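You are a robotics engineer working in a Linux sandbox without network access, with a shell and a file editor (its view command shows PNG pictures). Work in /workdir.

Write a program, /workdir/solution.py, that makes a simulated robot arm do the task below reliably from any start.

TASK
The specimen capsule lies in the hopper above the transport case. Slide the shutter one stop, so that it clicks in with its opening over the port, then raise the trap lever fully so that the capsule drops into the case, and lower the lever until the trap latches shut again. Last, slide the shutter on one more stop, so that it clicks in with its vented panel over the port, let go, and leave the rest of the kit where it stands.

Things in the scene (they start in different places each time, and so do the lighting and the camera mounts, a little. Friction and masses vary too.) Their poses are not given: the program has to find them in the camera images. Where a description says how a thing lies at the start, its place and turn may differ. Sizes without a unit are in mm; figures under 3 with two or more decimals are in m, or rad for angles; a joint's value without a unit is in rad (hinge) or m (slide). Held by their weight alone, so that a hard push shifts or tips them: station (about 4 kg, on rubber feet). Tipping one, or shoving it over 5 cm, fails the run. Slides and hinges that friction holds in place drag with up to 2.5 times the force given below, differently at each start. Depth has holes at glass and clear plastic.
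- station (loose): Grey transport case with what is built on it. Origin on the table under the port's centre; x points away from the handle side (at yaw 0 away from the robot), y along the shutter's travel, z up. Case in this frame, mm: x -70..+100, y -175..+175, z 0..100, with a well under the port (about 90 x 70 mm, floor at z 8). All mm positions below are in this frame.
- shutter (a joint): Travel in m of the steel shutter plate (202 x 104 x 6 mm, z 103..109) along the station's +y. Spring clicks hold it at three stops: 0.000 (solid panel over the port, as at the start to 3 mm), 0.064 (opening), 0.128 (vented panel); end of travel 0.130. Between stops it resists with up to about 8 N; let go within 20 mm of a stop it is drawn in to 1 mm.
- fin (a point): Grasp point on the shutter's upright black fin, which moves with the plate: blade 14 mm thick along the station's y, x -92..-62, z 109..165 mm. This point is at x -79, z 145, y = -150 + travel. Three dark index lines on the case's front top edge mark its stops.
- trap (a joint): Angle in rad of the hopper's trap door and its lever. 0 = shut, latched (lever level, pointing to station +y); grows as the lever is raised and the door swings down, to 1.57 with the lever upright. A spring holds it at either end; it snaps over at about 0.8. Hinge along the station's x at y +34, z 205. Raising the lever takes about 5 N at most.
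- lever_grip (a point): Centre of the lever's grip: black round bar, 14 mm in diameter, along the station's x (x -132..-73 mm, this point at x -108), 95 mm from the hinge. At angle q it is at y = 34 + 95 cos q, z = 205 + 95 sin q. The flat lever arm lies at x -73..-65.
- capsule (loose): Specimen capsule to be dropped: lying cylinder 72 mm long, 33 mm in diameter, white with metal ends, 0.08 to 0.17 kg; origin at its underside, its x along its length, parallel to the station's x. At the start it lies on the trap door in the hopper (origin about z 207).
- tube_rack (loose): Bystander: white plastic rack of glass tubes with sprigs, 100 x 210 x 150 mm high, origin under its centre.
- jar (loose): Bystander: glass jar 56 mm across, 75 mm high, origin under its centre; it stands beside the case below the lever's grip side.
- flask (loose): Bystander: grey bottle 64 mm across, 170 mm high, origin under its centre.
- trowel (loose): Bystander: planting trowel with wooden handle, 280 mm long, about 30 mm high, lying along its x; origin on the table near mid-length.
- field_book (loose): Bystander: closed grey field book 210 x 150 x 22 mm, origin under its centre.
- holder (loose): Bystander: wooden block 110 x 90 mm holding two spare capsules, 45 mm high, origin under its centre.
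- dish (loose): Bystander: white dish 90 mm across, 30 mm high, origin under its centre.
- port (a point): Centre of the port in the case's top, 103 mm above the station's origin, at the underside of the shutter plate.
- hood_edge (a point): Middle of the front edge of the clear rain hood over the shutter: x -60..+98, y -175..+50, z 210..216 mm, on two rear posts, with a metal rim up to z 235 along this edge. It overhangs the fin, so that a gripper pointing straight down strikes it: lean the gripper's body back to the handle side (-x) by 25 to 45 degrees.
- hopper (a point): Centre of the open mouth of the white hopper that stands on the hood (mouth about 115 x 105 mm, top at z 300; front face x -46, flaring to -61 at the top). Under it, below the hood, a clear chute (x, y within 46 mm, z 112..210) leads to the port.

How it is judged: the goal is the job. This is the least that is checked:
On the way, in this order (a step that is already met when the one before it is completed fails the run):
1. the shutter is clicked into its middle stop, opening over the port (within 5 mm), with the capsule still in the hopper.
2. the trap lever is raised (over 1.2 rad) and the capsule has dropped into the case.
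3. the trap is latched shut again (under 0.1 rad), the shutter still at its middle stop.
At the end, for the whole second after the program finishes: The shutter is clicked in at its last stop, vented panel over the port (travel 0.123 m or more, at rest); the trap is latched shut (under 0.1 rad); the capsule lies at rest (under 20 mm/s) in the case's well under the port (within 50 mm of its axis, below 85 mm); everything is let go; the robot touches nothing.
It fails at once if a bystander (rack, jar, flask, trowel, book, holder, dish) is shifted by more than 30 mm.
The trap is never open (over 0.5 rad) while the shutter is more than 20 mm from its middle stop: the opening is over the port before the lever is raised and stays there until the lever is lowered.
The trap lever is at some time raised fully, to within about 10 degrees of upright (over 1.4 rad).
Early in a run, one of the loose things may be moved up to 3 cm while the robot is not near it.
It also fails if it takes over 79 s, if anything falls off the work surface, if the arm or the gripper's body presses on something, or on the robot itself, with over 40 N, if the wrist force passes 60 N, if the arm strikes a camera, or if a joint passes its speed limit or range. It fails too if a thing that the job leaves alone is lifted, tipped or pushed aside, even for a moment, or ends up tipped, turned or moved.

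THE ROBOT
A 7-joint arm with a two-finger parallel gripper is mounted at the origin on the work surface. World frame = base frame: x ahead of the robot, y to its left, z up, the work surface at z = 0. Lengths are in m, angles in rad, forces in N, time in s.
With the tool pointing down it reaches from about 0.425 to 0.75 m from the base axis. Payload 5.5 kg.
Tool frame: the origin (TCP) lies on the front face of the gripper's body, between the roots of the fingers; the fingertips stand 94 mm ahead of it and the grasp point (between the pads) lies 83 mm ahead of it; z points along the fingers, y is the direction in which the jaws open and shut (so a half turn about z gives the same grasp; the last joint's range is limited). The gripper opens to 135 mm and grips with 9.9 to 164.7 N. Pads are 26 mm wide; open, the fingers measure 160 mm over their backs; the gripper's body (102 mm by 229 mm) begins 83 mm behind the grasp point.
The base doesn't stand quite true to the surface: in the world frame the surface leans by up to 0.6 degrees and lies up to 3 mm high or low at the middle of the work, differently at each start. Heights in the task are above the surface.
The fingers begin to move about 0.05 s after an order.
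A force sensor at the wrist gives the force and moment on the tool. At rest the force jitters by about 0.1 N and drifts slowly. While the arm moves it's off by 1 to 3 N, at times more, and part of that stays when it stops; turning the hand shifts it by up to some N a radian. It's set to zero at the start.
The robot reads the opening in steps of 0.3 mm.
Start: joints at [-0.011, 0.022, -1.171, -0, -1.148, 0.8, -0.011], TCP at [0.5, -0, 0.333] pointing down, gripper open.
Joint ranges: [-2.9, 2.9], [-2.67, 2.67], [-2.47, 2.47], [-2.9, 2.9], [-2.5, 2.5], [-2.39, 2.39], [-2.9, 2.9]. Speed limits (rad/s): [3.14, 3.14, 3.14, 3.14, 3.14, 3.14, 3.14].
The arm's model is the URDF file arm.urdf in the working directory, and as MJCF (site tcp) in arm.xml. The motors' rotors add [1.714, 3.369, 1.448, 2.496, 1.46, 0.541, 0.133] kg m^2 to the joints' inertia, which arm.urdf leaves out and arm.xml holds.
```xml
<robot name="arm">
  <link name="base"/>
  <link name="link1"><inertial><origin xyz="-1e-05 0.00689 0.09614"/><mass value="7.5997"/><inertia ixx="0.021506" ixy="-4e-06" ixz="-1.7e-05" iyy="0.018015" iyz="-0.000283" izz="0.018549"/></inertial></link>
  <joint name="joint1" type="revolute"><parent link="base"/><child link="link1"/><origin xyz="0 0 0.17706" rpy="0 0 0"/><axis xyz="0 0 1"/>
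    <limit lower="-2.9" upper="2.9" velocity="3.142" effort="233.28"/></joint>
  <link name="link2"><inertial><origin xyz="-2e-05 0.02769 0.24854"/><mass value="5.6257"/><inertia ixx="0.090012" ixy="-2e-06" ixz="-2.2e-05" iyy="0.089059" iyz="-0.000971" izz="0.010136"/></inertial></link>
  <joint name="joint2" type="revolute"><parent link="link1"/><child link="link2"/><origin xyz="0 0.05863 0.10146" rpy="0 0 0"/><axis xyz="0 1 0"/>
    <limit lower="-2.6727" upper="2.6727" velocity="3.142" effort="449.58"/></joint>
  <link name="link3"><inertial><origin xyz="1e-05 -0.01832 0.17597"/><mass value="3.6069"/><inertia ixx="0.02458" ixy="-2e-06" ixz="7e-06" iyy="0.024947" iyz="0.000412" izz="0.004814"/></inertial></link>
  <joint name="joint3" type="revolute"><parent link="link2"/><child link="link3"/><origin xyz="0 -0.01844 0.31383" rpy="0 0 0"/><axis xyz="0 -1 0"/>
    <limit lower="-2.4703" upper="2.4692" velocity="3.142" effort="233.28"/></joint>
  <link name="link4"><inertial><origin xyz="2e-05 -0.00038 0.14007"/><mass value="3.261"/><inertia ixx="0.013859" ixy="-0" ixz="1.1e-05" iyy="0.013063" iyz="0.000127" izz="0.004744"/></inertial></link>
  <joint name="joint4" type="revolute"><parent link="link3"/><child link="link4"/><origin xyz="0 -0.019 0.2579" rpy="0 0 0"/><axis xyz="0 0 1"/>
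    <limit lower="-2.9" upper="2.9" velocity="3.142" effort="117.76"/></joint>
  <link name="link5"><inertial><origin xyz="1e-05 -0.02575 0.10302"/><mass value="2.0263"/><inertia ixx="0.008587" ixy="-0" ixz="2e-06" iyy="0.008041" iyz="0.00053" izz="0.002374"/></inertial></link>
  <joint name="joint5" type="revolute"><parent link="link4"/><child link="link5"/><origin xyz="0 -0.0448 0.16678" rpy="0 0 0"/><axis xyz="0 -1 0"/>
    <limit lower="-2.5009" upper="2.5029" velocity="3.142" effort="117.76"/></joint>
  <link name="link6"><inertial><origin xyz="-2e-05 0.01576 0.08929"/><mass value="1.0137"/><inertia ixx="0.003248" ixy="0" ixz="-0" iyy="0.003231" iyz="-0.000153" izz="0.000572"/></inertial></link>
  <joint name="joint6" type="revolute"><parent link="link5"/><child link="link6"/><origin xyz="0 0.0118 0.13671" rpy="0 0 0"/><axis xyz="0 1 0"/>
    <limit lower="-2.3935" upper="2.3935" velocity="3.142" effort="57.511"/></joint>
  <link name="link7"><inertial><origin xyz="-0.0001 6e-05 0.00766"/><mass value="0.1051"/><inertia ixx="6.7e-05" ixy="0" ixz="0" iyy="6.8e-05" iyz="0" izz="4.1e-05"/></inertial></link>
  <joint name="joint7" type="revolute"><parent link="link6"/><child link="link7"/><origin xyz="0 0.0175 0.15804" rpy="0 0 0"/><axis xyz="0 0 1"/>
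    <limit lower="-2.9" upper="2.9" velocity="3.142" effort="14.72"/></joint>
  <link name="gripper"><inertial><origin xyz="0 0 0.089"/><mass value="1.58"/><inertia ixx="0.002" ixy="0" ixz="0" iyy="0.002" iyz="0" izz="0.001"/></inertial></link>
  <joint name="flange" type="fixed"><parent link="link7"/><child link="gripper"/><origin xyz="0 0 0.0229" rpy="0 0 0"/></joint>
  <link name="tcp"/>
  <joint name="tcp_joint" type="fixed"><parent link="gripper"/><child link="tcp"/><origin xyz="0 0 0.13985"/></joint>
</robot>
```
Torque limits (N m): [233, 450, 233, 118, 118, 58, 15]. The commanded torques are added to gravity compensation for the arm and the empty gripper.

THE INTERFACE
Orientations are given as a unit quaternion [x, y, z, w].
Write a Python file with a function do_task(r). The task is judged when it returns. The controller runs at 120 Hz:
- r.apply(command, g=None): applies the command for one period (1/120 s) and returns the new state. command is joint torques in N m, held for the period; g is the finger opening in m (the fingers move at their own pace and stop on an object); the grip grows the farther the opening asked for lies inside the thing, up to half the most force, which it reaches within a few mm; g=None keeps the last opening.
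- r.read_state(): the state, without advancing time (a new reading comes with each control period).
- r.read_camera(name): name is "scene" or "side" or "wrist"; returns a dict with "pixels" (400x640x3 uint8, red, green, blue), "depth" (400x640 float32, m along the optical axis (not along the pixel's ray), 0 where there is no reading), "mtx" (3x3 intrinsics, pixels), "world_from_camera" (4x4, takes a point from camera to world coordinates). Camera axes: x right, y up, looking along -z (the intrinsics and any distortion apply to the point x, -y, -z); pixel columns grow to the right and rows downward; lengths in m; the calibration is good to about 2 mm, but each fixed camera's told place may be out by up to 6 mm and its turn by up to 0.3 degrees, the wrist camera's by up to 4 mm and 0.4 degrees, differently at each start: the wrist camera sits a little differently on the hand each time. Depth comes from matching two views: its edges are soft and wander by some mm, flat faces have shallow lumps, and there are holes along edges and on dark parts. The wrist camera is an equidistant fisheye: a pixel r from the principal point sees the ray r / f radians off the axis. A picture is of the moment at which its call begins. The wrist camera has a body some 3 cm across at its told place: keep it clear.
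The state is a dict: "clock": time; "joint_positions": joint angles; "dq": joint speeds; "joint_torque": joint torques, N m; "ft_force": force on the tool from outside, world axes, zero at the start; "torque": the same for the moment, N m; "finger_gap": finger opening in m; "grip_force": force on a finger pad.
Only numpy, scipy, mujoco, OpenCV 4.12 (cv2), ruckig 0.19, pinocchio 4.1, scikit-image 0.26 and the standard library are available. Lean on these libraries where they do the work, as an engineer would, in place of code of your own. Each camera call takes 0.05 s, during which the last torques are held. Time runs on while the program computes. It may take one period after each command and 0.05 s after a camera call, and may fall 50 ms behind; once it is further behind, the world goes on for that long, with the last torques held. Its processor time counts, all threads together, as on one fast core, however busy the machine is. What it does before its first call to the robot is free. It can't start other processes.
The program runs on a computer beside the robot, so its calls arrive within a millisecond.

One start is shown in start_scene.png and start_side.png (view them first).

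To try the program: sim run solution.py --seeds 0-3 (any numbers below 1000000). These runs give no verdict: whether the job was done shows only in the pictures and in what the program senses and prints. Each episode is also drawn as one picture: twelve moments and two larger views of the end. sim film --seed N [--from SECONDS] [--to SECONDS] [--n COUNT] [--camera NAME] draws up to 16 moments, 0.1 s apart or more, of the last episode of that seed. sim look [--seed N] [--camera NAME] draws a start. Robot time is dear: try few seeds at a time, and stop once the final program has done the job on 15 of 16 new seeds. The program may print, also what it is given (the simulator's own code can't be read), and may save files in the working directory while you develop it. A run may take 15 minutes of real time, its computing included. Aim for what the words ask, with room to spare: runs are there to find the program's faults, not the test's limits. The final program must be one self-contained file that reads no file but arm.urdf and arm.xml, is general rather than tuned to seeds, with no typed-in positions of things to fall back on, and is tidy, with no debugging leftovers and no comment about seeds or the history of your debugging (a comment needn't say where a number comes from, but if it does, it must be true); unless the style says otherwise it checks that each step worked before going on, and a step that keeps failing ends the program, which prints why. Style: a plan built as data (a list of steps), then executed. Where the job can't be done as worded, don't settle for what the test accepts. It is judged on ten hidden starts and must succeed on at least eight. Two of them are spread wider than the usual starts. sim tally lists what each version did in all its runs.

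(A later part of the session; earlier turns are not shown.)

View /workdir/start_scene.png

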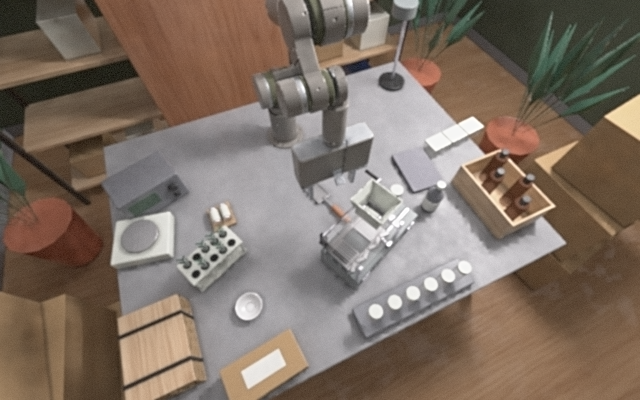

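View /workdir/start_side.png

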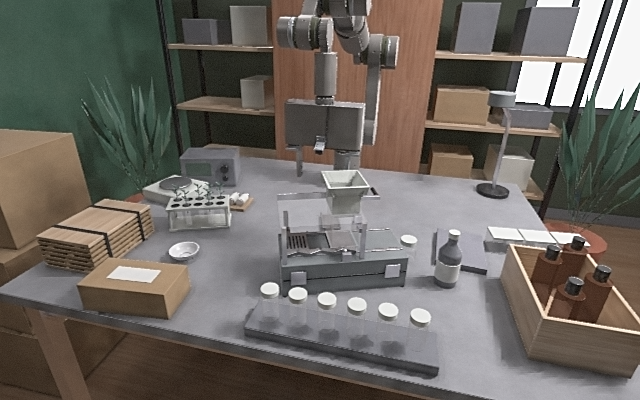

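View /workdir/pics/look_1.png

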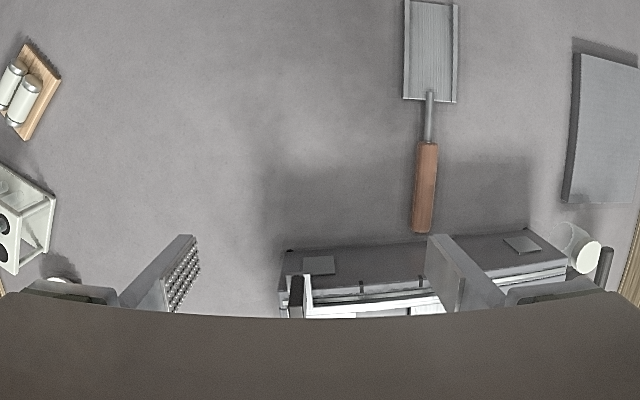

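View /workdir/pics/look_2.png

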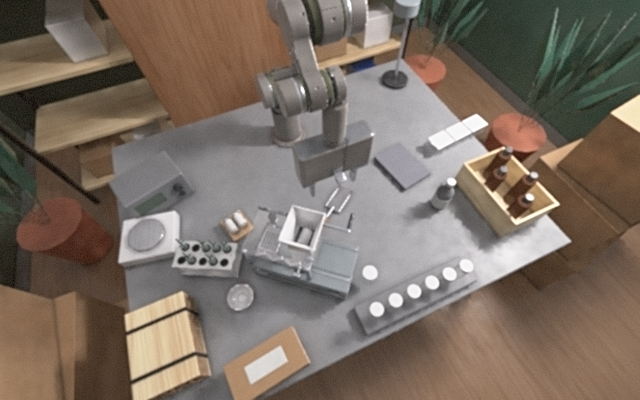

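```bash
cd /workdir; mkdir -p dev data; cat > dev/probe.py <<'E'
import numpy as np, pickle, time, os
def do_task(r):
    s=r.read_state(); print(s)
    out={'s':s}
    for n in ['scene','side','wrist']:
        out[n]=r.read_camera(n)
    print({k:(v if k in('mtx','world_from_camera') or not hasattr(v,'shape') else v.shape) for k,v in out['wrist'].items()})
    print(r.read_state())
    i=len([f for f in os.listdir('/workdir/data') if f.startswith('p')])
    pickle.dump(out,open(f'/workdir/data/p{i}_{int(out["scene"]["pixels"].sum())}.pkl','wb'))
E
time sim run dev/probe.py --seeds 0-5; ls -l data pics
```

```text
seed 0: ran (1.45 s)
  peaks (forces smoothed over 0.04 s; joint_speed as a share of its limit): {'wrist_N': 0.1, 'joint_speed': 0.0}
  printed:
    {'clock': 0.0, 'joint_positions': array([-1.14058562e-02,  2.29746743e-02, -1.17154874e+00,  7.95370585e-05,
           -1.14814931e+00,  8.00177740e-01, -1.13826942e-02]), 'dq': array([-1.61596027e-03, -6.69524463e-04, -1.33352398e-03, -5.21627445e-05,
            7.59086921e-04,  2.47468836e-03,  2.45388522e-04]), 'joint_torque': array([-2.47552652e-01, -4.04036400e+01,  3.96454862e+01, -1.76654174e+00,
            4.07914319e+00, -1.80900664e-02,  1.61098910e-02]), 'ft_force': array([0., 0., 0.]), 'torque': array([-0.00230075, -0.00148821, -0.00346069]), 'grip_force': 0.0, 'finger_gap': 0.135073}
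    {'pixels': (400, 640, 3), 'depth': (400, 640), 'mtx': array([[366.26055688,   0.        , 314.74090237],
           [  0.        , 366.26055688, 199.71987547],
           [  0.        ,   0.        ,   1.        ]]), 'world_from_camera': array([[ 4.68203173e-04, -9.60435119e-01, -2.78503433e-01,
             4.10659376e-01],
           [ 9.99999573e-01,  2.27611303e-04,  8.96208287e-04,
            -4.09426844e-04],
           [-7.97359384e-04, -2.78503733e-01,  9.60434815e-01,
             4.31687571e-01],
           [ 0.00000000e+00,  0.00000000e+00,  0.00000000e+00,
             1.00000000e+00]])}
    {'clock': 0.15, 'joint_positions': array([-1.14027712e-02,  2.29601972e-02, -1.17156098e+00,  6.38972722e-05,
           -1.14815197e+00,  8.00188419e-01, -1.13928598e-02]), 'dq': array([-5.43153302e-04,  1.43802717e-05, -3.46169356e-04, -3.89039733e-04,
            1.75187595e-03,  8.52654407e-04,  5.19618279e-04]), 'joint_torque': array([-2.25523063e-01, -4.10870818e+01,  4.00149349e+01, -1.76861157e+00,
            4.07425888e+00, -1.97908806e-02,  1.52068723e-06]), 'ft_force': array([0.01190234, 0.00188714, 0.04382312]), 'torque': array([-0.00318401, -0.00737976,  0.00328586]), 'grip_force': 0.0, 'finger_gap': 0.135073}
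seed 1: ran (1.45 s)
  peaks (forces smoothed over 0.04 s; joint_speed as a share of its limit): {'wrist_N': 0.1, 'joint_speed': 0.0}
  printed:
    {'clock': 0.0, 'joint_positions': array([-1.13977688e-02,  2.29831682e-02, -1.17156411e+00,  6.57363804e-05,
           -1.14815065e+00,  8.00209846e-01, -1.14047406e-02]), 'dq': array([-1.38134657e-03, -7.32653071e-05,  1.73092040e-03,  1.33626895e-03,
            9.60839179e-04,  1.25817178e-03,  7.04969163e-04]), 'joint_torque': array([-3.64449598e-02, -3.99671483e+01,  3.96152051e+01, -1.67787310e+00,
            4.16871853e+00, -5.37442638e-02,  1.58008928e-02]), 'ft_force': array([0., 0., 0.]), 'torque': array([ 0.00341504, -0.00781346,  0.00231169]), 'grip_force': 0.0, 'finger_gap': 0.135073}
    {'pixels': (400, 640, 3), 'depth': (400, 640), 'mtx': array([[366.26055688,   0.        , 314.74090237],
           [  0.        , 366.26055688, 199.71987547],
           [  0.        ,   0.        ,   1.        ]]), 'world_from_camera': array([[ 4.72197308e-04, -9.60436682e-01, -2.78498038e-01,
             4.10656954e-01],
           [ 9.99999568e-01,  2.30693722e-04,  8.99935933e-04,
            -4.13309235e-04],
           [-8.00083733e-04, -2.78498342e-01,  9.60436376e-01,
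             4.31686163e-01],
           [ 0.00000000e+00,  0.00000000e+00,  0.00000000e+00,
             1.00000000e+00]])}
    {'clock': 0.15, 'joint_positions': array([-1.14029184e-02,  2.29700125e-02, -1.17156642e+00,  9.52587313e-05,
           -1.14812414e+00,  8.00216529e-01, -1.13974986e-02]), 'dq': array([ 0.00055592,  0.00152499,  0.0011016 , -0.00025697,  0.00038002,
            0.00084487,  0.00032535]), 'joint_torque': array([-2.34627371e-02, -4.06911819e+01,  3.99734432e+01, -1.72794144e+00,
            4.17330115e+00, -5.40092699e-02,  1.33003651e-02]), 'ft_force': array([0.04073684, 0.0015851 , 0.02338968]), 'torque': array([-0.00244119, -0.00984911, -0.00237844]), 'grip_force': 0.0, 'finger_gap': 0.135073}
seed 2: ran (1.45 s)
  peaks (forces smoothed over 0.04 s; joint_speed as a share of its limit): {'wrist_N': 0.12, 'joint_speed': 0.0}
  printed:
    {'clock': 0.0, 'joint_positions': array([-1.13794631e-02,  2.29855074e-02, -1.17155705e+00,  7.93033538e-05,
           -1.14815709e+00,  8.00215142e-01, -1.13974406e-02]), 'dq': array([ 0.00099063,  0.00056746,  0.00096008, -0.0012233 ,  0.0007633 ,
            0.00043932,  0.00020895]), 'joint_torque': array([-2.93202852e-01, -4.05023728e+01,  3.96367628e+01, -1.78225696e+00,
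            4.06608083e+00, -6.69357872e-03, -2.54050469e-03]), 'ft_force': array([0., 0., 0.]), 'torque': array([ 0.00086007,  0.00448703, -0.0024438 ]), 'grip_force': 0.0, 'finger_gap': 0.135073}
    {'pixels': (400, 640, 3), 'depth': (400, 640), 'mtx': array([[366.26055688,   0.        , 314.74090237],
           [  0.        , 366.26055688, 199.71987547],
           [  0.        ,   0.        ,   1.        ]]), 'world_from_camera': array([[ 4.67594234e-04, -9.60434793e-01, -2.78504559e-01,
             4.10657469e-01],
           [ 9.99999573e-01,  2.27163441e-04,  8.95562939e-04,
            -4.16880743e-04],
           [-7.96863752e-04, -2.78504859e-01,  9.60434490e-01,
             4.31679921e-01],
           [ 0.00000000e+00,  0.00000000e+00,  0.00000000e+00,
             1.00000000e+00]])}
    {'clock': 0.15, 'joint_positions': array([-1.13898437e-02,  2.29890508e-02, -1.17156811e+00,  7.70202740e-05,
           -1.14815415e+00,  8.00187716e-01, -1.14136131e-02]), 'dq': array([-6.58720061e-04,  4.87455672e-04, -9.61717018e-04, -8.13634142e-04,
            1.20378246e-04, -3.46675191e-05, -9.96024534e-04]), 'joint_torque': array([-2.85939359e-01, -4.12432973e+01,  4.00328367e+01, -1.77889956e+00,
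            4.07072508e+00, -5.88987234e-03, -2.20340284e-03]), 'ft_force': array([-0.05295349, -0.04332489, -0.03121548]), 'torque': array([-0.00713981, -0.00019304,  0.00208067]), 'grip_force': 0.0, 'finger_gap': 0.135073}
seed 3: ran (1.45 s)
  peaks (forces smoothed over 0.04 s; joint_speed as a share of its limit): {'wrist_N': 0.11, 'joint_speed': 0.0}
  printed:
    {'clock': 0.0, 'joint_positions': array([-1.13930765e-02,  2.29851279e-02, -1.17156819e+00,  7.65279700e-05,
           -1.14812563e+00,  8.00197437e-01, -1.13936082e-02]), 'dq': array([ 1.51815594e-04,  8.83947367e-04, -3.20423525e-04, -8.49241501e-04,
           -1.59507636e-05, -9.39131269e-04, -7.01536536e-07]), 'joint_torque': array([-6.41654930e-02, -4.09213602e+01,  3.96837618e+01, -1.76357934e+00,
            3.98974542e+00,  4.67369543e-02,  1.94406939e-02]), 'ft_force': array([0., 0., 0.]), 'torque': array([-0.00227286, -0.00315969, -0.00483171]), 'grip_force': 0.0, 'finger_gap': 0.135073}
    {'pixels': (400, 640, 3), 'depth': (400, 640), 'mtx': array([[366.26055688,   0.        , 314.74090237],
           [  0.        , 366.26055688, 199.71987547],
           [  0.        ,   0.        ,   1.        ]]), 'world_from_camera': array([[ 4.71014322e-04, -9.60433102e-01, -2.78510384e-01,
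             4.10660827e-01],
           [ 9.99999571e-01,  2.30114795e-04,  8.97647871e-04,
            -4.13216703e-04],
           [-7.98041369e-04, -2.78510687e-01,  9.60432798e-01,
             4.31685121e-01],
           [ 0.00000000e+00,  0.00000000e+00,  0.00000000e+00,
             1.00000000e+00]])}
    {'clock': 0.15, 'joint_positions': array([-1.14070019e-02,  2.29726141e-02, -1.17157196e+00,  7.18307328e-05,
           -1.14814436e+00,  8.00214011e-01, -1.13965946e-02]), 'dq': array([ 8.89745296e-04, -1.24689271e-04, -1.72917624e-03,  6.90819932e-04,
           -2.54871484e-04,  9.69614378e-05, -8.74015867e-04]), 'joint_torque': array([-6.61711448e-02, -4.16795645e+01,  4.00560126e+01, -1.74935117e+00,
            3.99076359e+00,  2.71276536e-02,  2.28409461e-02]), 'ft_force': array([-0.02053663, -0.02497734, -0.01756673]), 'torque': array([ 0.00434495, -0.0093435 , -0.0113561 ]), 'grip_force': 0.0, 'finger_gap': 0.135073}
seed 4: ran (1.45 s)
  peaks (forces smoothed over 0.04 s; joint_speed as a share of its limit): {'wrist_N': 0.1, 'joint_speed': 0.0}
  printed:
    {'clock': 0.0, 'joint_positions': array([-1.13957984e-02,  2.29840948e-02, -1.17155950e+00,  8.28143746e-05,
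           -1.14814700e+00,  8.00202519e-01, -1.14178318e-02]), 'dq': array([-4.75348115e-04, -7.18141025e-04, -7.37090752e-04,  3.25924922e-04,
            5.99009634e-04, -2.83588221e-04, -4.87151775e-06]), 'joint_torque': array([ 2.99751724e-02, -4.01239116e+01,  3.96017217e+01, -1.68530620e+00,
            4.12726512e+00, -2.36095101e-02, -7.01682449e-03]), 'ft_force': array([0., 0., 0.]), 'torque': array([ 0.0089745 , -0.00644586,  0.00963759]), 'grip_force': 0.0, 'finger_gap': 0.135073}
    {'pixels': (400, 640, 3), 'depth': (400, 640), 'mtx': array([[366.26055688,   0.        , 314.74090237],
           [  0.        , 366.26055688, 199.71987547],
           [  0.        ,   0.        ,   1.        ]]), 'world_from_camera': array([[ 4.73206217e-04, -9.60436161e-01, -2.78499833e-01,
             4.10658846e-01],
           [ 9.99999568e-01,  2.31503963e-04,  9.00759013e-04,
            -4.12354714e-04],
           [-8.00647713e-04, -2.78500139e-01,  9.60435855e-01,
             4.31686160e-01],
           [ 0.00000000e+00,  0.00000000e+00,  0.00000000e+00,
             1.00000000e+00]])}
    {'clock': 0.15, 'joint_positions': array([-1.14066118e-02,  2.29798466e-02, -1.17157316e+00,  5.81381685e-05,
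           -1.14815004e+00,  8.00213599e-01, -1.14000604e-02]), 'dq': array([-0.00088011, -0.00036524,  0.00029766,  0.0002799 , -0.00165228,
            0.00033197, -0.00012831]), 'joint_torque': array([ 5.76140259e-02, -4.08360728e+01,  3.99762513e+01, -1.68968858e+00,
            4.13343480e+00, -8.30937731e-02, -9.43334220e-03]), 'ft_force': array([ 0.10048694, -0.01763987,  0.11363587]), 'torque': array([ 0.00789355, -0.00403174, -0.00101608]), 'grip_force': 0.0, 'finger_gap': 0.135073}
seed 5: ran (1.45 s)
  peaks (forces smoothed over 0.04 s; joint_speed as a share of its limit): {'wrist_N': 0.11, 'joint_speed': 0.0}
  printed:
    {'clock': 0.0, 'joint_positions': array([-1.13880988e-02,  2.29735639e-02, -1.17156296e+00,  6.18554986e-05,
           -1.14814176e+00,  8.00186519e-01, -1.14211651e-02]), 'dq': array([-7.98216868e-04, -1.42773863e-03,  4.84606775e-04, -7.80002365e-05,
            6.93741372e-04, -1.98576481e-03, -9.35848374e-04]), 'joint_torque': array([-3.58927431e-01, -4.04179001e+01,  3.96456418e+01, -1.82108915e+00,
            4.07270264e+00, -2.14348927e-02,  2.33413049e-02]), 'ft_force': array([0., 0., 0.]), 'torque': array([-0.00075845,  0.00203013,  0.00325431]), 'grip_force': 0.0, 'finger_gap': 0.135073}
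    {'pixels': (400, 640, 3), 'depth': (400, 640), 'mtx': array([[366.26055688,   0.        , 314.74090237],
           [  0.        , 366.26055688, 199.71987547],
           [  0.        ,   0.        ,   1.        ]]), 'world_from_camera': array([[ 4.65863326e-04, -9.60435207e-01, -2.78503136e-01,
             4.10656688e-01],
           [ 9.99999575e-01,  2.25705694e-04,  8.94379272e-04,
            -4.15171699e-04],
           [-7.96133598e-04, -2.78503435e-01,  9.60434903e-01,
             4.31681942e-01],
           [ 0.00000000e+00,  0.00000000e+00,  0.00000000e+00,
             1.00000000e+00]])}
    {'clock': 0.15, 'joint_positions': array([-1.13940143e-02,  2.29855878e-02, -1.17155115e+00,  7.19403238e-05,
           -1.14816052e+00,  8.00196721e-01, -1.13913243e-02]), 'dq': array([-0.00138333,  0.00047966,  0.0009169 , -0.00138563,  0.0002356 ,
            0.00024722,  0.00083099]), 'joint_torque': array([-3.43730526e-01, -4.11068658e+01,  4.00385392e+01, -1.81468046e+00,
            4.09012845e+00, -6.83277846e-03,  1.65992264e-02]), 'ft_force': array([-0.05054801, -0.08819693,  0.06500974]), 'torque': array([ 0.00014901,  0.00050564, -0.00099403]), 'grip_force': 0.0, 'finger_gap': 0.135073}
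6 run
data:
total 31512
-rw-r--r-- 1 agent agent 5377853 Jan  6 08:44 p0_96971869.pkl
-rw-r--r-- 1 agent agent 5377853 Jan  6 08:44 p1_84800931.pkl
-rw-r--r-- 1 agent agent 5377853 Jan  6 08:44 p2_88387333.pkl
-rw-r--r-- 1 agent agent 5377853 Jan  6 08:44 p3_80465656.pkl
-rw-r--r-- 1 agent agent 5377853 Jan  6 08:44 p4_86384541.pkl
-rw-r--r-- 1 agent agent 5377853 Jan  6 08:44 p5_81869939.pkl

pics:
total 712
-rw-r--r-- 1 agent agent 337630 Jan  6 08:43 look_1.png
-rw-r--r-- 1 agent agent 386639 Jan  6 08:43 look_2.png

real	0m25.411s
user	0m0.042s
sys	0m0.000s
```

```bash
cd /workdir; cat > dev/v.py <<'E'
import numpy as np, pickle, glob, cv2
np.set_printoptions(precision=4,suppress=True)
def cloud(c,fish):
    d=c['depth'];K=c['mtx'];v,u=np.indices(d.shape)
    x=(u-K[0,2])/K[0,0];y=(v-K[1,2])/K[1,1]
    if fish:
        r=np.hypot(x,y)+1e-9;s=np.tan(np.minimum(r,1.5))/r;x=x*s;y=y*s
    P=np.stack([x*d,-y*d,-d],-1);T=c['world_from_camera']
    return P@T[:3,:3].T+T[:3,3],d>0
def hm(P,ok):
    im=cv2.applyColorMap(np.clip((P[...,2]+.02)/.35*255,0,255).astype(np.uint8),cv2.COLORMAP_TURBO);im[~ok]=0;return im
if __name__=='__main__':
  rows=[];tops=[]
  for f in sorted(glob.glob('data/p*')):
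    o=pickle.load(open(f,'rb'))
    if not rows:
        for n in ['scene','side']: print(o[n].keys(),o[n]['mtx'],o[n]['world_from_camera'])
    row=[];top=np.zeros((500,500,3),np.uint8)
    for n in ['scene','side','wrist']:
        P,ok=cloud(o[n],n=='wrist')
        row.append(np.vstack([o[n]['pixels'][...,::-1],hm(P,ok)]))
        p=P[ok];p=p[(p[:,2]>.03)&(p[:,2]<.32)];p=p[np.argsort(p[:,2])]
        i=((p[:,0]-.2)/.8*500).astype(int);j=((p[:,1]+.4)/.8*500).astype(int);m=(i>=0)&(i<500)&(j>=0)&(j<500)
        top[i[m],j[m]]=hm(p[m][None],np.ones((1,m.sum()),bool))[0]
    rows.append(np.hstack(row));tops.append(top)
  cv2.imwrite('pics/a.png',rows[0]);cv2.imwrite('pics/b.png',np.vstack([np.hstack(tops[:3]),np.hstack(tops[3:6])]))
E
python dev/v.py
```

View /workdir/pics/a.png

View /workdir/pics/b.png

```text
dict_keys(['pixels', 'depth', 'mtx', 'world_from_camera']) [[305.3575   0.     324.3423]
 [  0.     305.3575 199.3935]
 [  0.       0.       1.    ]] [[ 0.458  -0.75    0.4771  1.0034]
 [ 0.8889  0.3851 -0.2479 -0.2682]
 [ 0.0022  0.5377  0.8432  1.0788]
 [ 0.      0.      0.      1.    ]]
dict_keys(['pixels', 'depth', 'mtx', 'world_from_camera']) [[357.761    0.     318.8301]
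 [  0.     357.761  194.3431]
 [  0.       0.       1.    ]] [[-0.228  -0.4067  0.8847  1.5161]
 [ 0.9734 -0.075   0.2164  0.2358]
 [-0.0217  0.9105  0.4129  0.6599]
 [ 0.      0.      0.      1.    ]]
```

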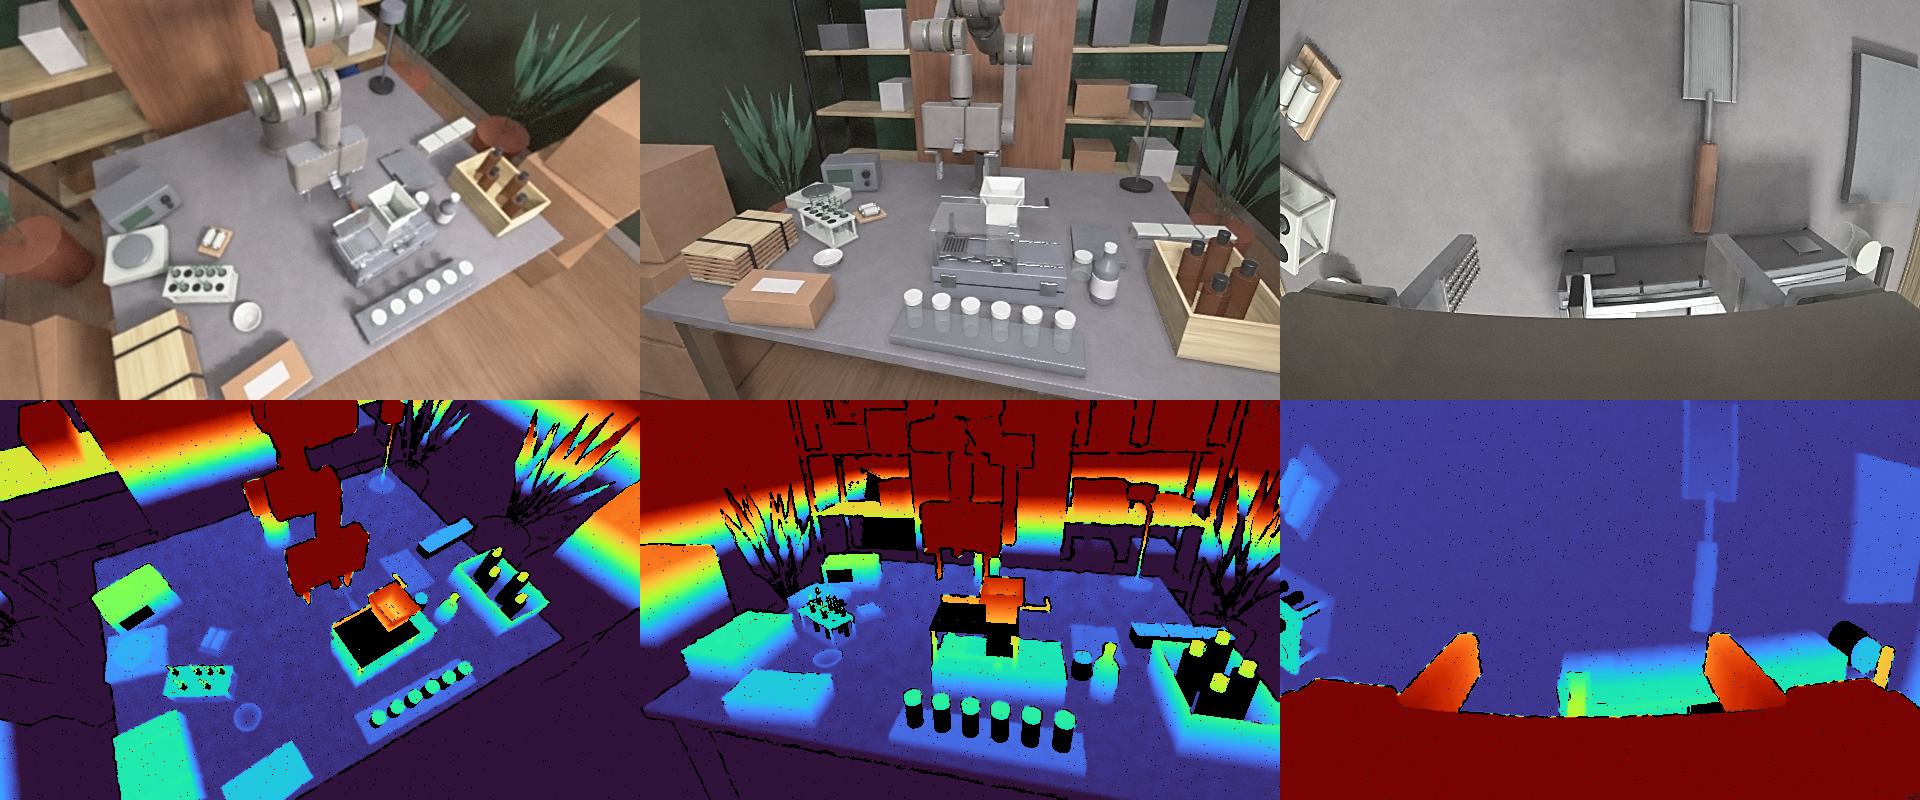

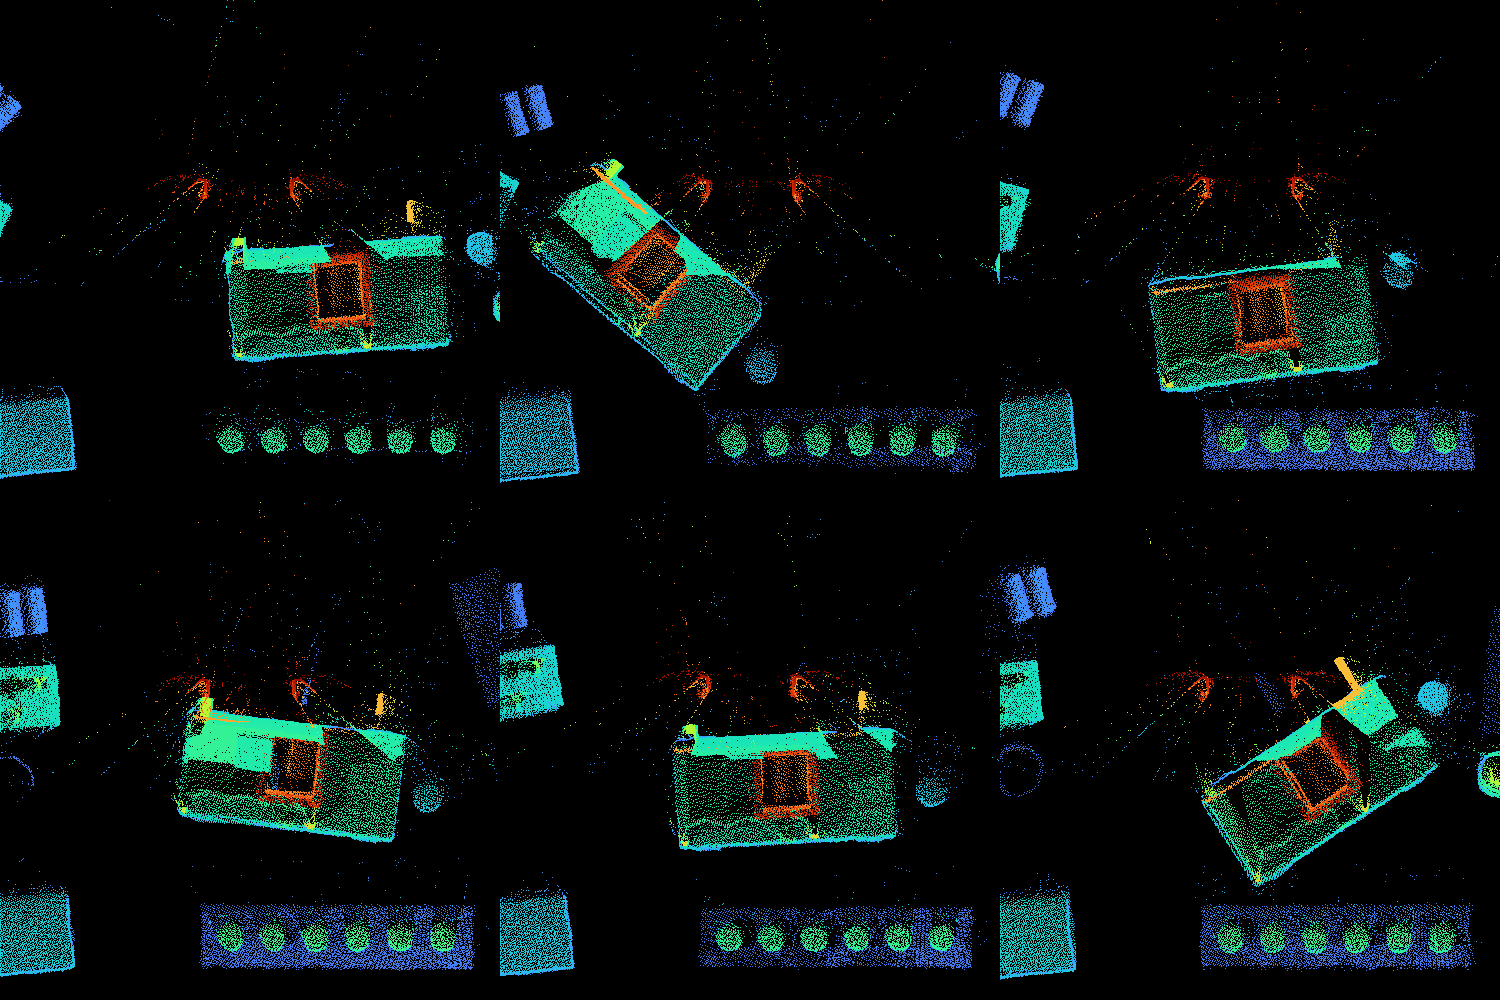

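```bash
cd /workdir; cat > dev/ik.py <<'E'
import numpy as np, mujoco, itertools
from scipy.spatial.transform import Rotation as Rot
np.set_printoptions(precision=2,suppress=True,linewidth=200)
m=mujoco.MjModel.from_xml_path('arm.xml');d=mujoco.MjData(m)
Q0=np.array([-0.011, 0.022, -1.171, -0, -1.148, 0.8, -0.011])
def fk(q):
    d.qpos[:]=q;mujoco.mj_kinematics(m,d);mujoco.mj_comPos(m,d)
    R=d.site_xmat[0].reshape(3,3).copy();p=d.site_xpos[0]+.083*R[:,2];J=np.zeros((6,7));mujoco.mj_jac(m,d,J[:3],J[3:],p,m.site_bodyid[0]);return p,R,J
print(fk(Q0)[:2])
REST=np.array([0,0,-1.4,0,-1.1,.6,0]);W=np.array([.5,1,1,1,1,1,.2])
def ik(p,R,q,n=25):
    q=q.copy()
    for i in range(n):
        pp,RR,J=fk(q);e=np.r_[p-pp,Rot.from_matrix(R@RR.T).as_rotvec()]
        Jp=J.T@np.linalg.inv(J@J.T+1e-5*np.eye(6));dq=Jp@e+(np.eye(7)-Jp@J)@(W*(REST-q))*.4*(i<n-3)
        q+=dq*min(1,.3/np.abs(dq).max())
    return q,np.linalg.norm(e)
R0=np.diag([-1.,1,-1])
def hand(lean,roll): return Rot.from_euler('x',roll,degrees=True).as_matrix()@Rot.from_euler('y',-lean,degrees=True).as_matrix()@R0
def clear(q):
    fk(q);X=d.xpos;R=d.site_xmat[0].reshape(3,3);t=d.site_xpos[0]
    s=np.linspace(0,1,8)[:,None]
    A=np.vstack([s*X[1]*1.6,X[2]+s*(X[3]-X[2])])
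    B=np.vstack([X[5]+s*(X[6]-X[5]),X[6]+s*(X[7]-X[6])]+[t+R@[a,b,c] for a in(-.0,.0) for b in(-.065,.065) for c in(-.05,-.1)]+[t+R@[.06,0,-.1]])
    return np.linalg.norm(A[:,None]-B,axis=2).min()
if __name__=='__main__':
  for x,y,yaw in [(.57,-.15,-50),(.57,.15,-50),(.57,0,-50),(.57,0,0),(.57,.15,0),(.57,-.15,0),(.57,-.15,50),(.57,0,50),(.57,.15,50),(.75,.15,-50),(.75,-.15,50),(.75,0,0),(.75,.15,50),(.75,-.15,-50)]:
    S=Rot.from_euler('z',yaw,degrees=True).as_matrix();o=np.array([x,y,0]);print(x,y,yaw)
    for nm,p,l,r in [('look',(-.17,0,.33),25,0),('fin0',(-.079,-.15,.145),33,0),('fin2',(-.079,-.022,.145),33,0),('lev0',(-.108,.129,.205),20,-35),('lev1',(-.108,.034,.3),20,55)]:
        q,e=ik(o+S@p,S@hand(l,r),Q0,60);print('   ',nm,q,'%.4f clear %.3f sv %.3f'%(e,clear(q),np.linalg.svd(fk(q)[2])[1][-1]))
E
python dev/ik.py
```

```text
(array([0.5 , 0.  , 0.25]), array([[-1.,  0.,  0.],
       [-0.,  1., -0.],
       [-0., -0., -1.]]))
0.57 -0.15 -50
    look [ 0.44 -0.33 -1.41 -0.45 -1.25  0.65  1.13] 0.0000 clear 0.411 sv 0.202
    fin0 [ 0.14 -0.76 -2.15 -0.48 -1.29  0.15  1.  ] 0.0000 clear 0.316 sv 0.138
    fin2 [ 0.33 -0.4  -1.94 -0.54 -1.13  0.27  1.24] 0.0000 clear 0.395 sv 0.204
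    lev0 [ 0.44  0.7  -0.72 -0.59 -0.84  1.29  0.98] 0.0000 clear 0.429 sv 0.135
    lev1 [-1.15 -0.9  -2.18  0.99 -1.39  0.22  0.08] 0.0000 clear 0.314 sv 0.125
0.57 0.15 -50
    look [ 0.95  0.16 -1.   -0.48 -1.06  0.99  1.61] 0.0000 clear 0.429 sv 0.170
    fin0 [ 0.98 -0.28 -1.84 -0.56 -1.25  0.48  1.8 ] 0.0000 clear 0.327 sv 0.217
    fin2 [ 0.9   0.08 -1.52 -0.57 -1.08  0.57  1.76] 0.0000 clear 0.429 sv 0.207
    lev0 [ 0.68  1.36  0.06 -0.5   0.02  2.4   1.19] 0.0534 clear 0.360 sv 0.012
    lev1 [ 0.9  -0.95 -2.24 -0.6  -0.97  0.06  2.04] 0.0000 clear 0.346 sv 0.095
0.57 0 -50
    look [ 0.76 -0.13 -1.26 -0.48 -1.2   0.79  1.43] 0.0000 clear 0.429 sv 0.195
    fin0 [ 0.69 -0.6  -2.07 -0.58 -1.33  0.32  1.5 ] 0.0000 clear 0.291 sv 0.182
    fin2 [ 0.68 -0.21 -1.79 -0.58 -1.14  0.41  1.56] 0.0000 clear 0.397 sv 0.215
    lev0 [ 0.59  0.94 -0.43 -0.55 -0.59  1.67  1.1 ] 0.0000 clear 0.415 sv 0.091
    lev1 [-0.33 -1.15 -2.24  0.55 -1.24 -0.04  0.75] 0.0000 clear 0.299 sv 0.054
0.57 0 0
    look [-0.03 -0.72 -1.61  0.01 -1.36  0.46 -0.03] 0.0000 clear 0.327 sv 0.110
    fin0 [-0.67 -0.65 -2.06  0.36 -1.14  0.13 -0.7 ] 0.0000 clear 0.362 sv 0.143
    fin2 [-0.14 -0.78 -2.12  0.08 -1.2   0.03 -0.14] 0.0000 clear 0.336 sv 0.108
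    lev0 [ 0.96 -0.03 -1.57 -0.66 -1.2   0.65  0.75] 0.0000 clear 0.408 sv 0.212
    lev1 [-0.99 -0.15 -1.68  0.94 -1.36  0.71 -0.53] 0.0000 clear 0.332 sv 0.214
0.57 0.15 0
    look [ 0.69 -0.6  -1.57 -0.28 -1.3   0.51  0.57] 0.0000 clear 0.360 sv 0.146
    fin0 [-0.03 -0.78 -2.12  0.02 -1.2   0.02 -0.03] 0.0000 clear 0.336 sv 0.107
    fin2 [ 0.54 -0.67 -2.09 -0.3  -1.14  0.09  0.57] 0.0000 clear 0.363 sv 0.134
    lev0 [ 1.1   0.31 -1.21 -0.63 -1.07  0.87  0.85] 0.0000 clear 0.429 sv 0.187
    lev1 [-0.74 -0.43 -1.91  1.   -1.39  0.5  -0.34] 0.0000 clear 0.323 sv 0.200
0.57 -0.15 0
    look [-0.75 -0.61 -1.56  0.3  -1.32  0.53 -0.61] 0.0000 clear 0.355 sv 0.143
    fin0 [-0.99 -0.32 -1.85  0.49 -1.03  0.27 -1.05] 0.0000 clear 0.407 sv 0.203
    fin2 [-0.73 -0.61 -2.04  0.39 -1.13  0.15 -0.76] 0.0000 clear 0.371 sv 0.152
    lev0 [ 0.74 -0.32 -1.83 -0.69 -1.26  0.47  0.55] 0.0000 clear 0.352 sv 0.215
    lev1 [-1.13  0.17 -1.35  0.89 -1.25  0.94 -0.63] 0.0000 clear 0.376 sv 0.202
0.57 -0.15 50
    look [-0.98  0.15 -0.98  0.49 -1.08  1.01 -1.63] 0.0000 clear 0.422 sv 0.171
    fin0 [-0.86  0.55 -0.96  0.57 -0.87  0.85 -1.67] 0.0000 clear 0.429 sv 0.160
    fin2 [-0.91  0.19 -1.37  0.57 -1.05  0.65 -1.75] 0.0000 clear 0.429 sv 0.199
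    lev0 [-1.11 -1.1  -2.19  0.56 -1.46  0.15 -1.95] 0.0000 clear 0.232 sv 0.074
    lev1 [-0.76  1.02 -0.3   0.73 -0.54  2.15 -0.93] 0.0000 clear 0.305 sv 0.072
0.57 0 50
    look [-0.79 -0.14 -1.24  0.49 -1.21  0.82 -1.44] 0.0000 clear 0.397 sv 0.195
    fin0 [-0.7   0.27 -1.29  0.58 -0.97  0.61 -1.57] 0.0000 clear 0.429 sv 0.191
    fin2 [-0.71 -0.09 -1.66  0.58 -1.11  0.48 -1.58] 0.0000 clear 0.414 sv 0.212
    lev0 [ 0.56 -1.19 -2.22 -0.42 -1.51  0.03 -0.54] 0.0000 clear 0.251 sv 0.050
    lev1 [-0.65  0.71 -0.68  0.76 -0.94  1.62 -0.87] 0.0000 clear 0.324 sv 0.135
0.57 0.15 50
    look [-0.48 -0.34 -1.4   0.46 -1.26  0.68 -1.16] 0.0000 clear 0.386 sv 0.201
    fin0 [-0.47  0.06 -1.51  0.56 -0.99  0.45 -1.39] 0.0000 clear 0.429 sv 0.205
    fin2 [-0.41 -0.29 -1.83  0.55 -1.11  0.34 -1.31] 0.0000 clear 0.399 sv 0.210
    lev0 [ 1.23 -0.84 -2.14 -0.68 -1.41  0.24  0.12] 0.0000 clear 0.287 sv 0.134
    lev1 [-0.49  0.52 -0.92  0.83 -1.09  1.31 -0.75] 0.0000 clear 0.363 sv 0.164
0.75 0.15 -50
    look [ 0.71  0.54 -0.61 -0.47 -0.74  1.22  1.39] 0.0000 clear 0.429 sv 0.118
    fin0 [ 0.67  0.1  -1.51 -0.58 -1.02  0.51  1.57] 0.0000 clear 0.429 sv 0.205
    fin2 [ 0.67  0.45 -1.11 -0.58 -0.87  0.68  1.54] 0.0000 clear 0.429 sv 0.172
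    lev0 [ 0.57  1.42  0.11 -0.47  0.02  2.33  1.13] 0.2041 clear 0.377 sv 0.019
    lev1 [ 0.43 -0.38 -1.88 -0.21 -0.76 -0.1   1.59] 0.0000 clear 0.413 sv 0.096
0.75 -0.15 50
    look [-0.73  0.53 -0.59  0.48 -0.76  1.23 -1.4 ] 0.0000 clear 0.429 sv 0.118
    fin0 [-0.66  1.06 -0.32  0.58 -0.43  1.29 -1.44] 0.0000 clear 0.429 sv 0.068
    fin2 [-0.69  0.58 -0.93  0.58 -0.82  0.8  -1.53] 0.0000 clear 0.429 sv 0.155
    lev0 [-0.43 -0.55 -1.95  0.21 -1.01  0.07 -1.45] 0.0000 clear 0.398 sv 0.133
    lev1 [-0.59  1.24 -0.11  0.65 -0.04  2.56 -0.94] 0.1840 clear 0.316 sv 0.020
0.75 0 0
    look [-0.02 -0.26 -1.36  0.01 -1.09  0.52 -0.01] 0.0000 clear 0.429 sv 0.200
    fin0 [-0.39 -0.12 -1.69  0.24 -0.88  0.16 -0.45] 0.0000 clear 0.426 sv 0.198
    fin2 [-0.07 -0.19 -1.76  0.05 -0.89  0.11 -0.09] 0.0000 clear 0.423 sv 0.181
    lev0 [ 0.7   0.34 -1.2  -0.69 -0.96  0.72  0.54] 0.0000 clear 0.429 sv 0.181
    lev1 [-0.7   0.23 -1.32  0.99 -1.07  0.75 -0.37] 0.0000 clear 0.429 sv 0.191
0.75 0.15 50
    look [-0.3   0.13 -1.02  0.41 -0.99  0.81 -1.04] 0.0000 clear 0.429 sv 0.170
    fin0 [-0.34  0.56 -0.96  0.54 -0.77  0.65 -1.24] 0.0000 clear 0.429 sv 0.156
    fin2 [-0.27  0.22 -1.35  0.53 -0.89  0.45 -1.2 ] 0.0000 clear 0.429 sv 0.193
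    lev0 [ 0.64 -0.43 -1.91 -0.51 -1.02  0.16 -0.26] 0.0000 clear 0.413 sv 0.176
    lev1 [-0.31  1.12 -0.21  1.01 -0.24  2.1  -0.46] 0.0000 clear 0.394 sv 0.042
0.75 -0.15 -50
    look [ 0.28  0.13 -1.03 -0.4  -0.98  0.79  1.03] 0.0000 clear 0.429 sv 0.170
    fin0 [ 0.06 -0.18 -1.77 -0.49 -0.99  0.24  1.03] 0.0000 clear 0.425 sv 0.211
    fin2 [ 0.2   0.12 -1.49 -0.53 -0.91  0.36  1.17] 0.0000 clear 0.429 sv 0.201
    lev0 [ 0.29  1.25 -0.12 -0.64  0.03  2.13  0.82] 0.0619 clear 0.429 sv 0.014
    lev1 [-0.58 -0.39 -1.9   0.84 -0.9   0.13  0.26] 0.0000 clear 0.396 sv 0.175
```

```bash
cd /workdir; cat > dev/base.py <<'E'
import os
from dataclasses import dataclass

import cv2
import mujoco
import numpy as np
from scipy.interpolate import CubicSpline
from scipy.optimize import least_squares
from scipy.spatial.transform import Rotation

cv2.setNumThreads(1)
DT = 1 / 120
GRASP_DEPTH = 0.083
REST = np.array([0, 0, -1.4, 0, -1.1, 0.6, 0])
REST_WEIGHT = np.array([0.5, 1, 1, 1, 1, 1, 0.2])

def pose(position, rotation=np.eye(3)):
    T = np.eye(4)
    T[:3, :3], T[:3, 3] = rotation, position
    return T

def transform(T, points):
    return points @ T[:3, :3].T + T[:3, 3]

def hand_pose(position, lean, roll=0.0):
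    turn = Rotation.from_euler("yx", [-lean, roll]).as_matrix()
    return pose(position, turn @ np.diag([-1.0, 1.0, -1.0]))

class Arm:
    def __init__(self, r):
        self.r = r
        self.model = mujoco.MjModel.from_xml_path("arm.xml")
        self.data = mujoco.MjData(self.model)
        self.state = r.read_state()
        self.q_ref = np.array(self.state["joint_positions"])
        self.integral = np.zeros(7)
        self.log=[]

    def fk(self, q):
        m, d = self.model, self.data
        d.qpos[:] = q
        mujoco.mj_kinematics(m, d)
        mujoco.mj_comPos(m, d)
        R = d.site_xmat[0].reshape(3, 3)
        T = pose(d.site_xpos[0] + GRASP_DEPTH * R[:, 2], R)
        J = np.zeros((6, 7))
        mujoco.mj_jac(m, d, J[:3], J[3:], T[:3, 3].copy(), m.site_bodyid[0])
        return T, J

    def ik(self, goal, q, iterations=30):
        q = q.copy()
        for i in range(iterations):
            T, J = self.fk(q)
            error = np.r_[goal[:3, 3] - T[:3, 3], cv2.Rodrigues(goal[:3, :3] @ T[:3, :3].T)[0].ravel()]
            inverse = np.linalg.solve(J @ J.T + 1e-5 * np.eye(6), J).T
            pull = 0.4 * REST_WEIGHT * (REST - q) * (i < iterations - 3)
            step = inverse @ (error - J @ pull) + pull
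            q += step / max(1, np.abs(step).max() / 0.3)
        return q

    def servo(self, q, dq=np.zeros(7), ddq=np.zeros(7), gap=None):
        m, d, s = self.model, self.data, self.state
        w=25.
        e = q - s["joint_positions"]
        d.qpos[:] = s["joint_positions"]; d.qvel[:]=0
        mujoco.mj_forward(m,d); g=d.qfrc_bias.copy()
        d.qvel[:]=dq; mujoco.mj_forward(m,d); c=d.qfrc_bias-g
        M=np.zeros((7,7)); mujoco.mj_fullM(m,M,d.qM)
        self.integral += DT*4*w*w*M@e
        tau = M@(ddq+w*w*e+1.7*w*(dq-s["dq"]))+c+self.integral
        self.q_ref=q
        self.state=self.r.apply(tau,gap)
        self.log.append(np.r_[s['clock'],q,dq,ddq,s['joint_positions'],s['dq'],tau,tau-M@ddq-c,s['ft_force'],s['finger_gap'],s['grip_force']])

    def hold(self,t,gap=None):
        for _ in range(round(t/DT)): self.servo(self.q_ref,gap=gap)

    def move(self,q1,T):
        q0=self.q_ref.copy();n=round(T/DT)
        for u in np.arange(1,n+1)/n:
            self.servo(q0+(q1-q0)*(10*u**3-15*u**4+6*u**5),(q1-q0)*30*u*u*(1-u)**2/T,(q1-q0)*60*u*(1-u)*(1-2*u)/T**2)

def cloud(frame, fisheye):
    depth, K = frame["depth"], frame["mtx"]
    v, u = np.nonzero(depth > 0)
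    x, y, z = (u - K[0, 2]) / K[0, 0], (v - K[1, 2]) / K[1, 1], depth[v, u]
    if fisheye:
        angle = np.hypot(x, y) + 1e-9
        x, y = x * np.tan(angle) / angle, y * np.tan(angle) / angle
    return transform(frame["world_from_camera"], np.c_[x * z, -y * z, -z])

def find_station(points):
    cell, corner, size = 0.006, np.array([0.25, -0.6]), (130, 200)
    def layer(low, high):
        p = points[(points[:, 2] > low) & (points[:, 2] < high)]
        ij = np.rint((p[:, :2] - corner) / cell).astype(int)
        ij = ij[((ij >= 0) & (ij < size)).all(1)]
        grid = np.zeros(size, np.float32)
        grid[ij[:, 0], ij[:, 1]] = 1
        return grid
    case = layer(0.085, 0.12) - layer(-0.015, 0.015)
    hopper = layer(0.26, 0.31)
    gx, gy = (np.indices((71, 71)) - 35) * cell
    best = (-np.inf,)
    for yaw in np.radians(np.arange(-80, 81, 5)):
        x, y = gx * np.cos(yaw) + gy * np.sin(yaw), gy * np.cos(yaw) - gx * np.sin(yaw)
        on_case = ((abs(x - 0.015) < 0.085) & (abs(y) < 0.175)).astype(np.float32)
        on_hopper = ((abs(x) < 0.061) & (abs(y) < 0.055)).astype(np.float32)
        score = cv2.filter2D(case, -1, on_case) + 2 * cv2.filter2D(hopper, -1, on_hopper)
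        ij = np.unravel_index(score.argmax(), size)
        if score[ij] > best[0]:
            best = (score[ij], corner + cell * np.array(ij), yaw)
    print(best)
    return pose([*best[1], 0], Rotation.from_euler("z", best[2]).as_matrix())
E
cat dev/base.py - > dev/probe2.py <<'E'
def do_task(r):
    import pickle
    a=Arm(r);out={}
    T=a.fk(a.q_ref)[0];T[2,3]+=.13
    a.move(a.ik(T,a.q_ref),1.);a.hold(.2)
    out['scene']=r.read_camera('scene');out['side']=r.read_camera('side')
    S=find_station(np.vstack([cloud(out[n],False) for n in('scene','side')]));out['S']=S
    a.state=r.read_state();print(a.state['clock']);out['w']=[]
    for p,l,ro,g in [((-.17,0,.34),25,0,.135),((-.17,0,.28),33,0,.135),((-.15,-.15,.24),33,0,.05),((-.15,.129,.32),20,-20,.05),((-.1,0,.40),40,0,.135)]:
        a.move(a.ik(S@hand_pose(p,np.radians(l),np.radians(ro)),a.q_ref),1.8);a.hold(.6,g)
        f=r.read_camera('wrist');f['T']=a.fk(a.state['joint_positions'])[0];f['gap']=a.state['finger_gap'];out['w'].append(f)
    out['log']=np.array(a.log)
    pickle.dump(out,open('/workdir/data/q_%.3f_%.3f.pkl'%(S[0,3],S[1,3]),'wb'))
E
cat > dev/t.py <<'E'
import sys;sys.path.insert(0,'dev')
from base import *
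import pickle,glob,time
print(mujoco.__version__)
for f in sorted(glob.glob('data/p*')):
    o=pickle.load(open(f,'rb'));t=time.time();find_station(np.vstack([cloud(o[n],False) for n in('scene','side')]));print(time.time()-t)
class R:
    def read_state(s): return o['s']
    def apply(s,t,g): return o['s']
a=Arm(R());a.hold(.1)
E
python dev/t.py && sim run dev/probe2.py --seeds 1-2
```

```text
3.10.0
(np.float32(1690.0), array([0.664, 0.144]), np.float64(0.0))
1.117314338684082
(np.float32(1432.0), array([ 0.628, -0.15 ]), np.float64(-0.6981317007977318))
0.9633350372314453
(np.float32(1732.0), array([0.7  , 0.024]), np.float64(0.08726646259971647))
0.7567164897918701
(np.float32(1715.0), array([0.622, 0.072]), np.float64(-0.17453292519943295))
1.0122613906860352
(np.float32(1765.0), array([0.646, 0.06 ]), np.float64(0.0))
1.1574926376342773
(np.float32(1570.0), array([0.634, 0.108]), np.float64(0.6108652381980153))
0.7265045642852783
Traceback (most recent call last):
  File "/workdir/dev/t.py", line 10, in <module>
    a=Arm(R());a.hold(.1)
               ~~~~~~^^^^
  File "/workdir/dev/base.py", line 76, in hold
    for _ in range(round(t/DT)): self.servo(self.q_ref,gap=gap)
                                 ~~~~~~~~~~^^^^^^^^^^^^^^^^^^^^
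  File "/workdir/dev/base.py", line 68, in servo
    M=np.zeros((7,7)); mujoco.mj_fullM(m,M,d.qM)
                       ~~~~~~~~~~~~~~~^^^^^^^^^^
TypeError: mj_fullM(): incompatible function arguments. The following argument types are supported:
    1. (m: mujoco._structs.MjModel, d: mujoco._structs.MjData, dst: typing.Annotated[numpy.typing.NDArray[numpy.float64], "[m, n]", "flags.writeable", "flags.c_contiguous"]) -> None

Invoked with: <mujoco._structs.MjModel object at 0x7fa7afb7deb0>, array([[0., 0., 0., 0., 0., 0., 0.],
       [0., 0., 0., 0., 0., 0., 0.],
       [0., 0., 0., 0., 0., 0., 0.],
       [0., 0., 0., 0., 0., 0., 0.],
       [0., 0., 0., 0., 0., 0., 0.],
       [0., 0., 0., 0., 0., 0., 0.],
       [0., 0., 0., 0., 0., 0., 0.]]), array([ 3.53426425e+00,  7.19259595e+00, -1.45136052e-01,  3.31547697e+00,
       -2.05485817e+00,  4.55003008e-03,  2.82057743e+00, -8.54533533e-02,
        1.08350813e-01,  5.16954233e-01,  1.77317428e+00, -5.64658793e-03,
        3.30143994e-01, -3.90210027e-02,  3.19762674e-03,  6.72397422e-01,
       -1.82292890e-01, -3.05456910e-03, -9.86363127e-02, -6.90453290e-02,
        3.04497552e-03,  1.34041001e-01, -1.06471989e-06,  1.67660877e-06,
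       -3.86634425e-04,  5.90144549e-07,  1.42602905e-06, -1.04625514e-03])
```

```bash
cd /workdir; sed -i 's/mujoco.mj_fullM(m,M,d.qM)/mujoco.mj_fullM(m,d,M)/; s/np.arange(-80, 81, 5)/np.arange(-80, 81, 8)/' dev/base.py dev/probe2.py; sed -i "s/a.state=r.read_state();print(a.state\['clock'\])/a.state=r.read_state();print(a.state['clock'],a.state['joint_positions']-a.q_ref)/" dev/probe2.py; python dev/t.py && sim run dev/probe2.py --seeds 1-2
```

```text
3.10.0
(np.float32(1690.0), array([0.664, 0.144]), np.float64(0.0))
0.8256962299346924
(np.float32(1432.0), array([ 0.628, -0.15 ]), np.float64(-0.6981317007977318))
0.7845878601074219
(np.float32(1753.0), array([0.7  , 0.024]), np.float64(0.13962634015954636))
0.775099515914917
(np.float32(1718.0), array([0.622, 0.072]), np.float64(-0.13962634015954636))
0.6520147323608398
(np.float32(1765.0), array([0.646, 0.06 ]), np.float64(0.0))
0.7855191230773926
(np.float32(1560.0), array([0.634, 0.108]), np.float64(0.5585053606381855))
0.7809793949127197
seed 1: ran (15.07 s, 0.22 s of it while the program computed)
  peaks (forces smoothed over 0.04 s; joint_speed as a share of its limit): {'wrist_N': 2.02, 'joint_speed': 0.32}
  printed:
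    (np.float32(1673.0), array([0.664, 0.144]), np.float64(0.0))
    1.5167 [-2.22746089e-05  5.98817488e-04  1.22280488e-03 -2.39381489e-05
      1.25524196e-04  1.47861695e-03 -9.87516262e-06]
seed 2: ran (15.1 s, 0.25 s of it while the program computed)
  peaks (forces smoothed over 0.04 s; joint_speed as a share of its limit): {'wrist_N': 2.07, 'joint_speed': 0.39}
  printed:
    (np.float32(1432.0), array([ 0.628, -0.15 ]), np.float64(-0.6981317007977318))
    1.55 [-2.41143512e-05  6.05511850e-04  1.22522611e-03 -2.84148591e-05
      1.21503347e-04  1.49366805e-03 -3.01990766e-05]
seed 1 drawn, picture: /workdir/pics/film_8_1.png
seed 2 drawn, picture: /workdir/pics/film_8_2.png
2 run
```

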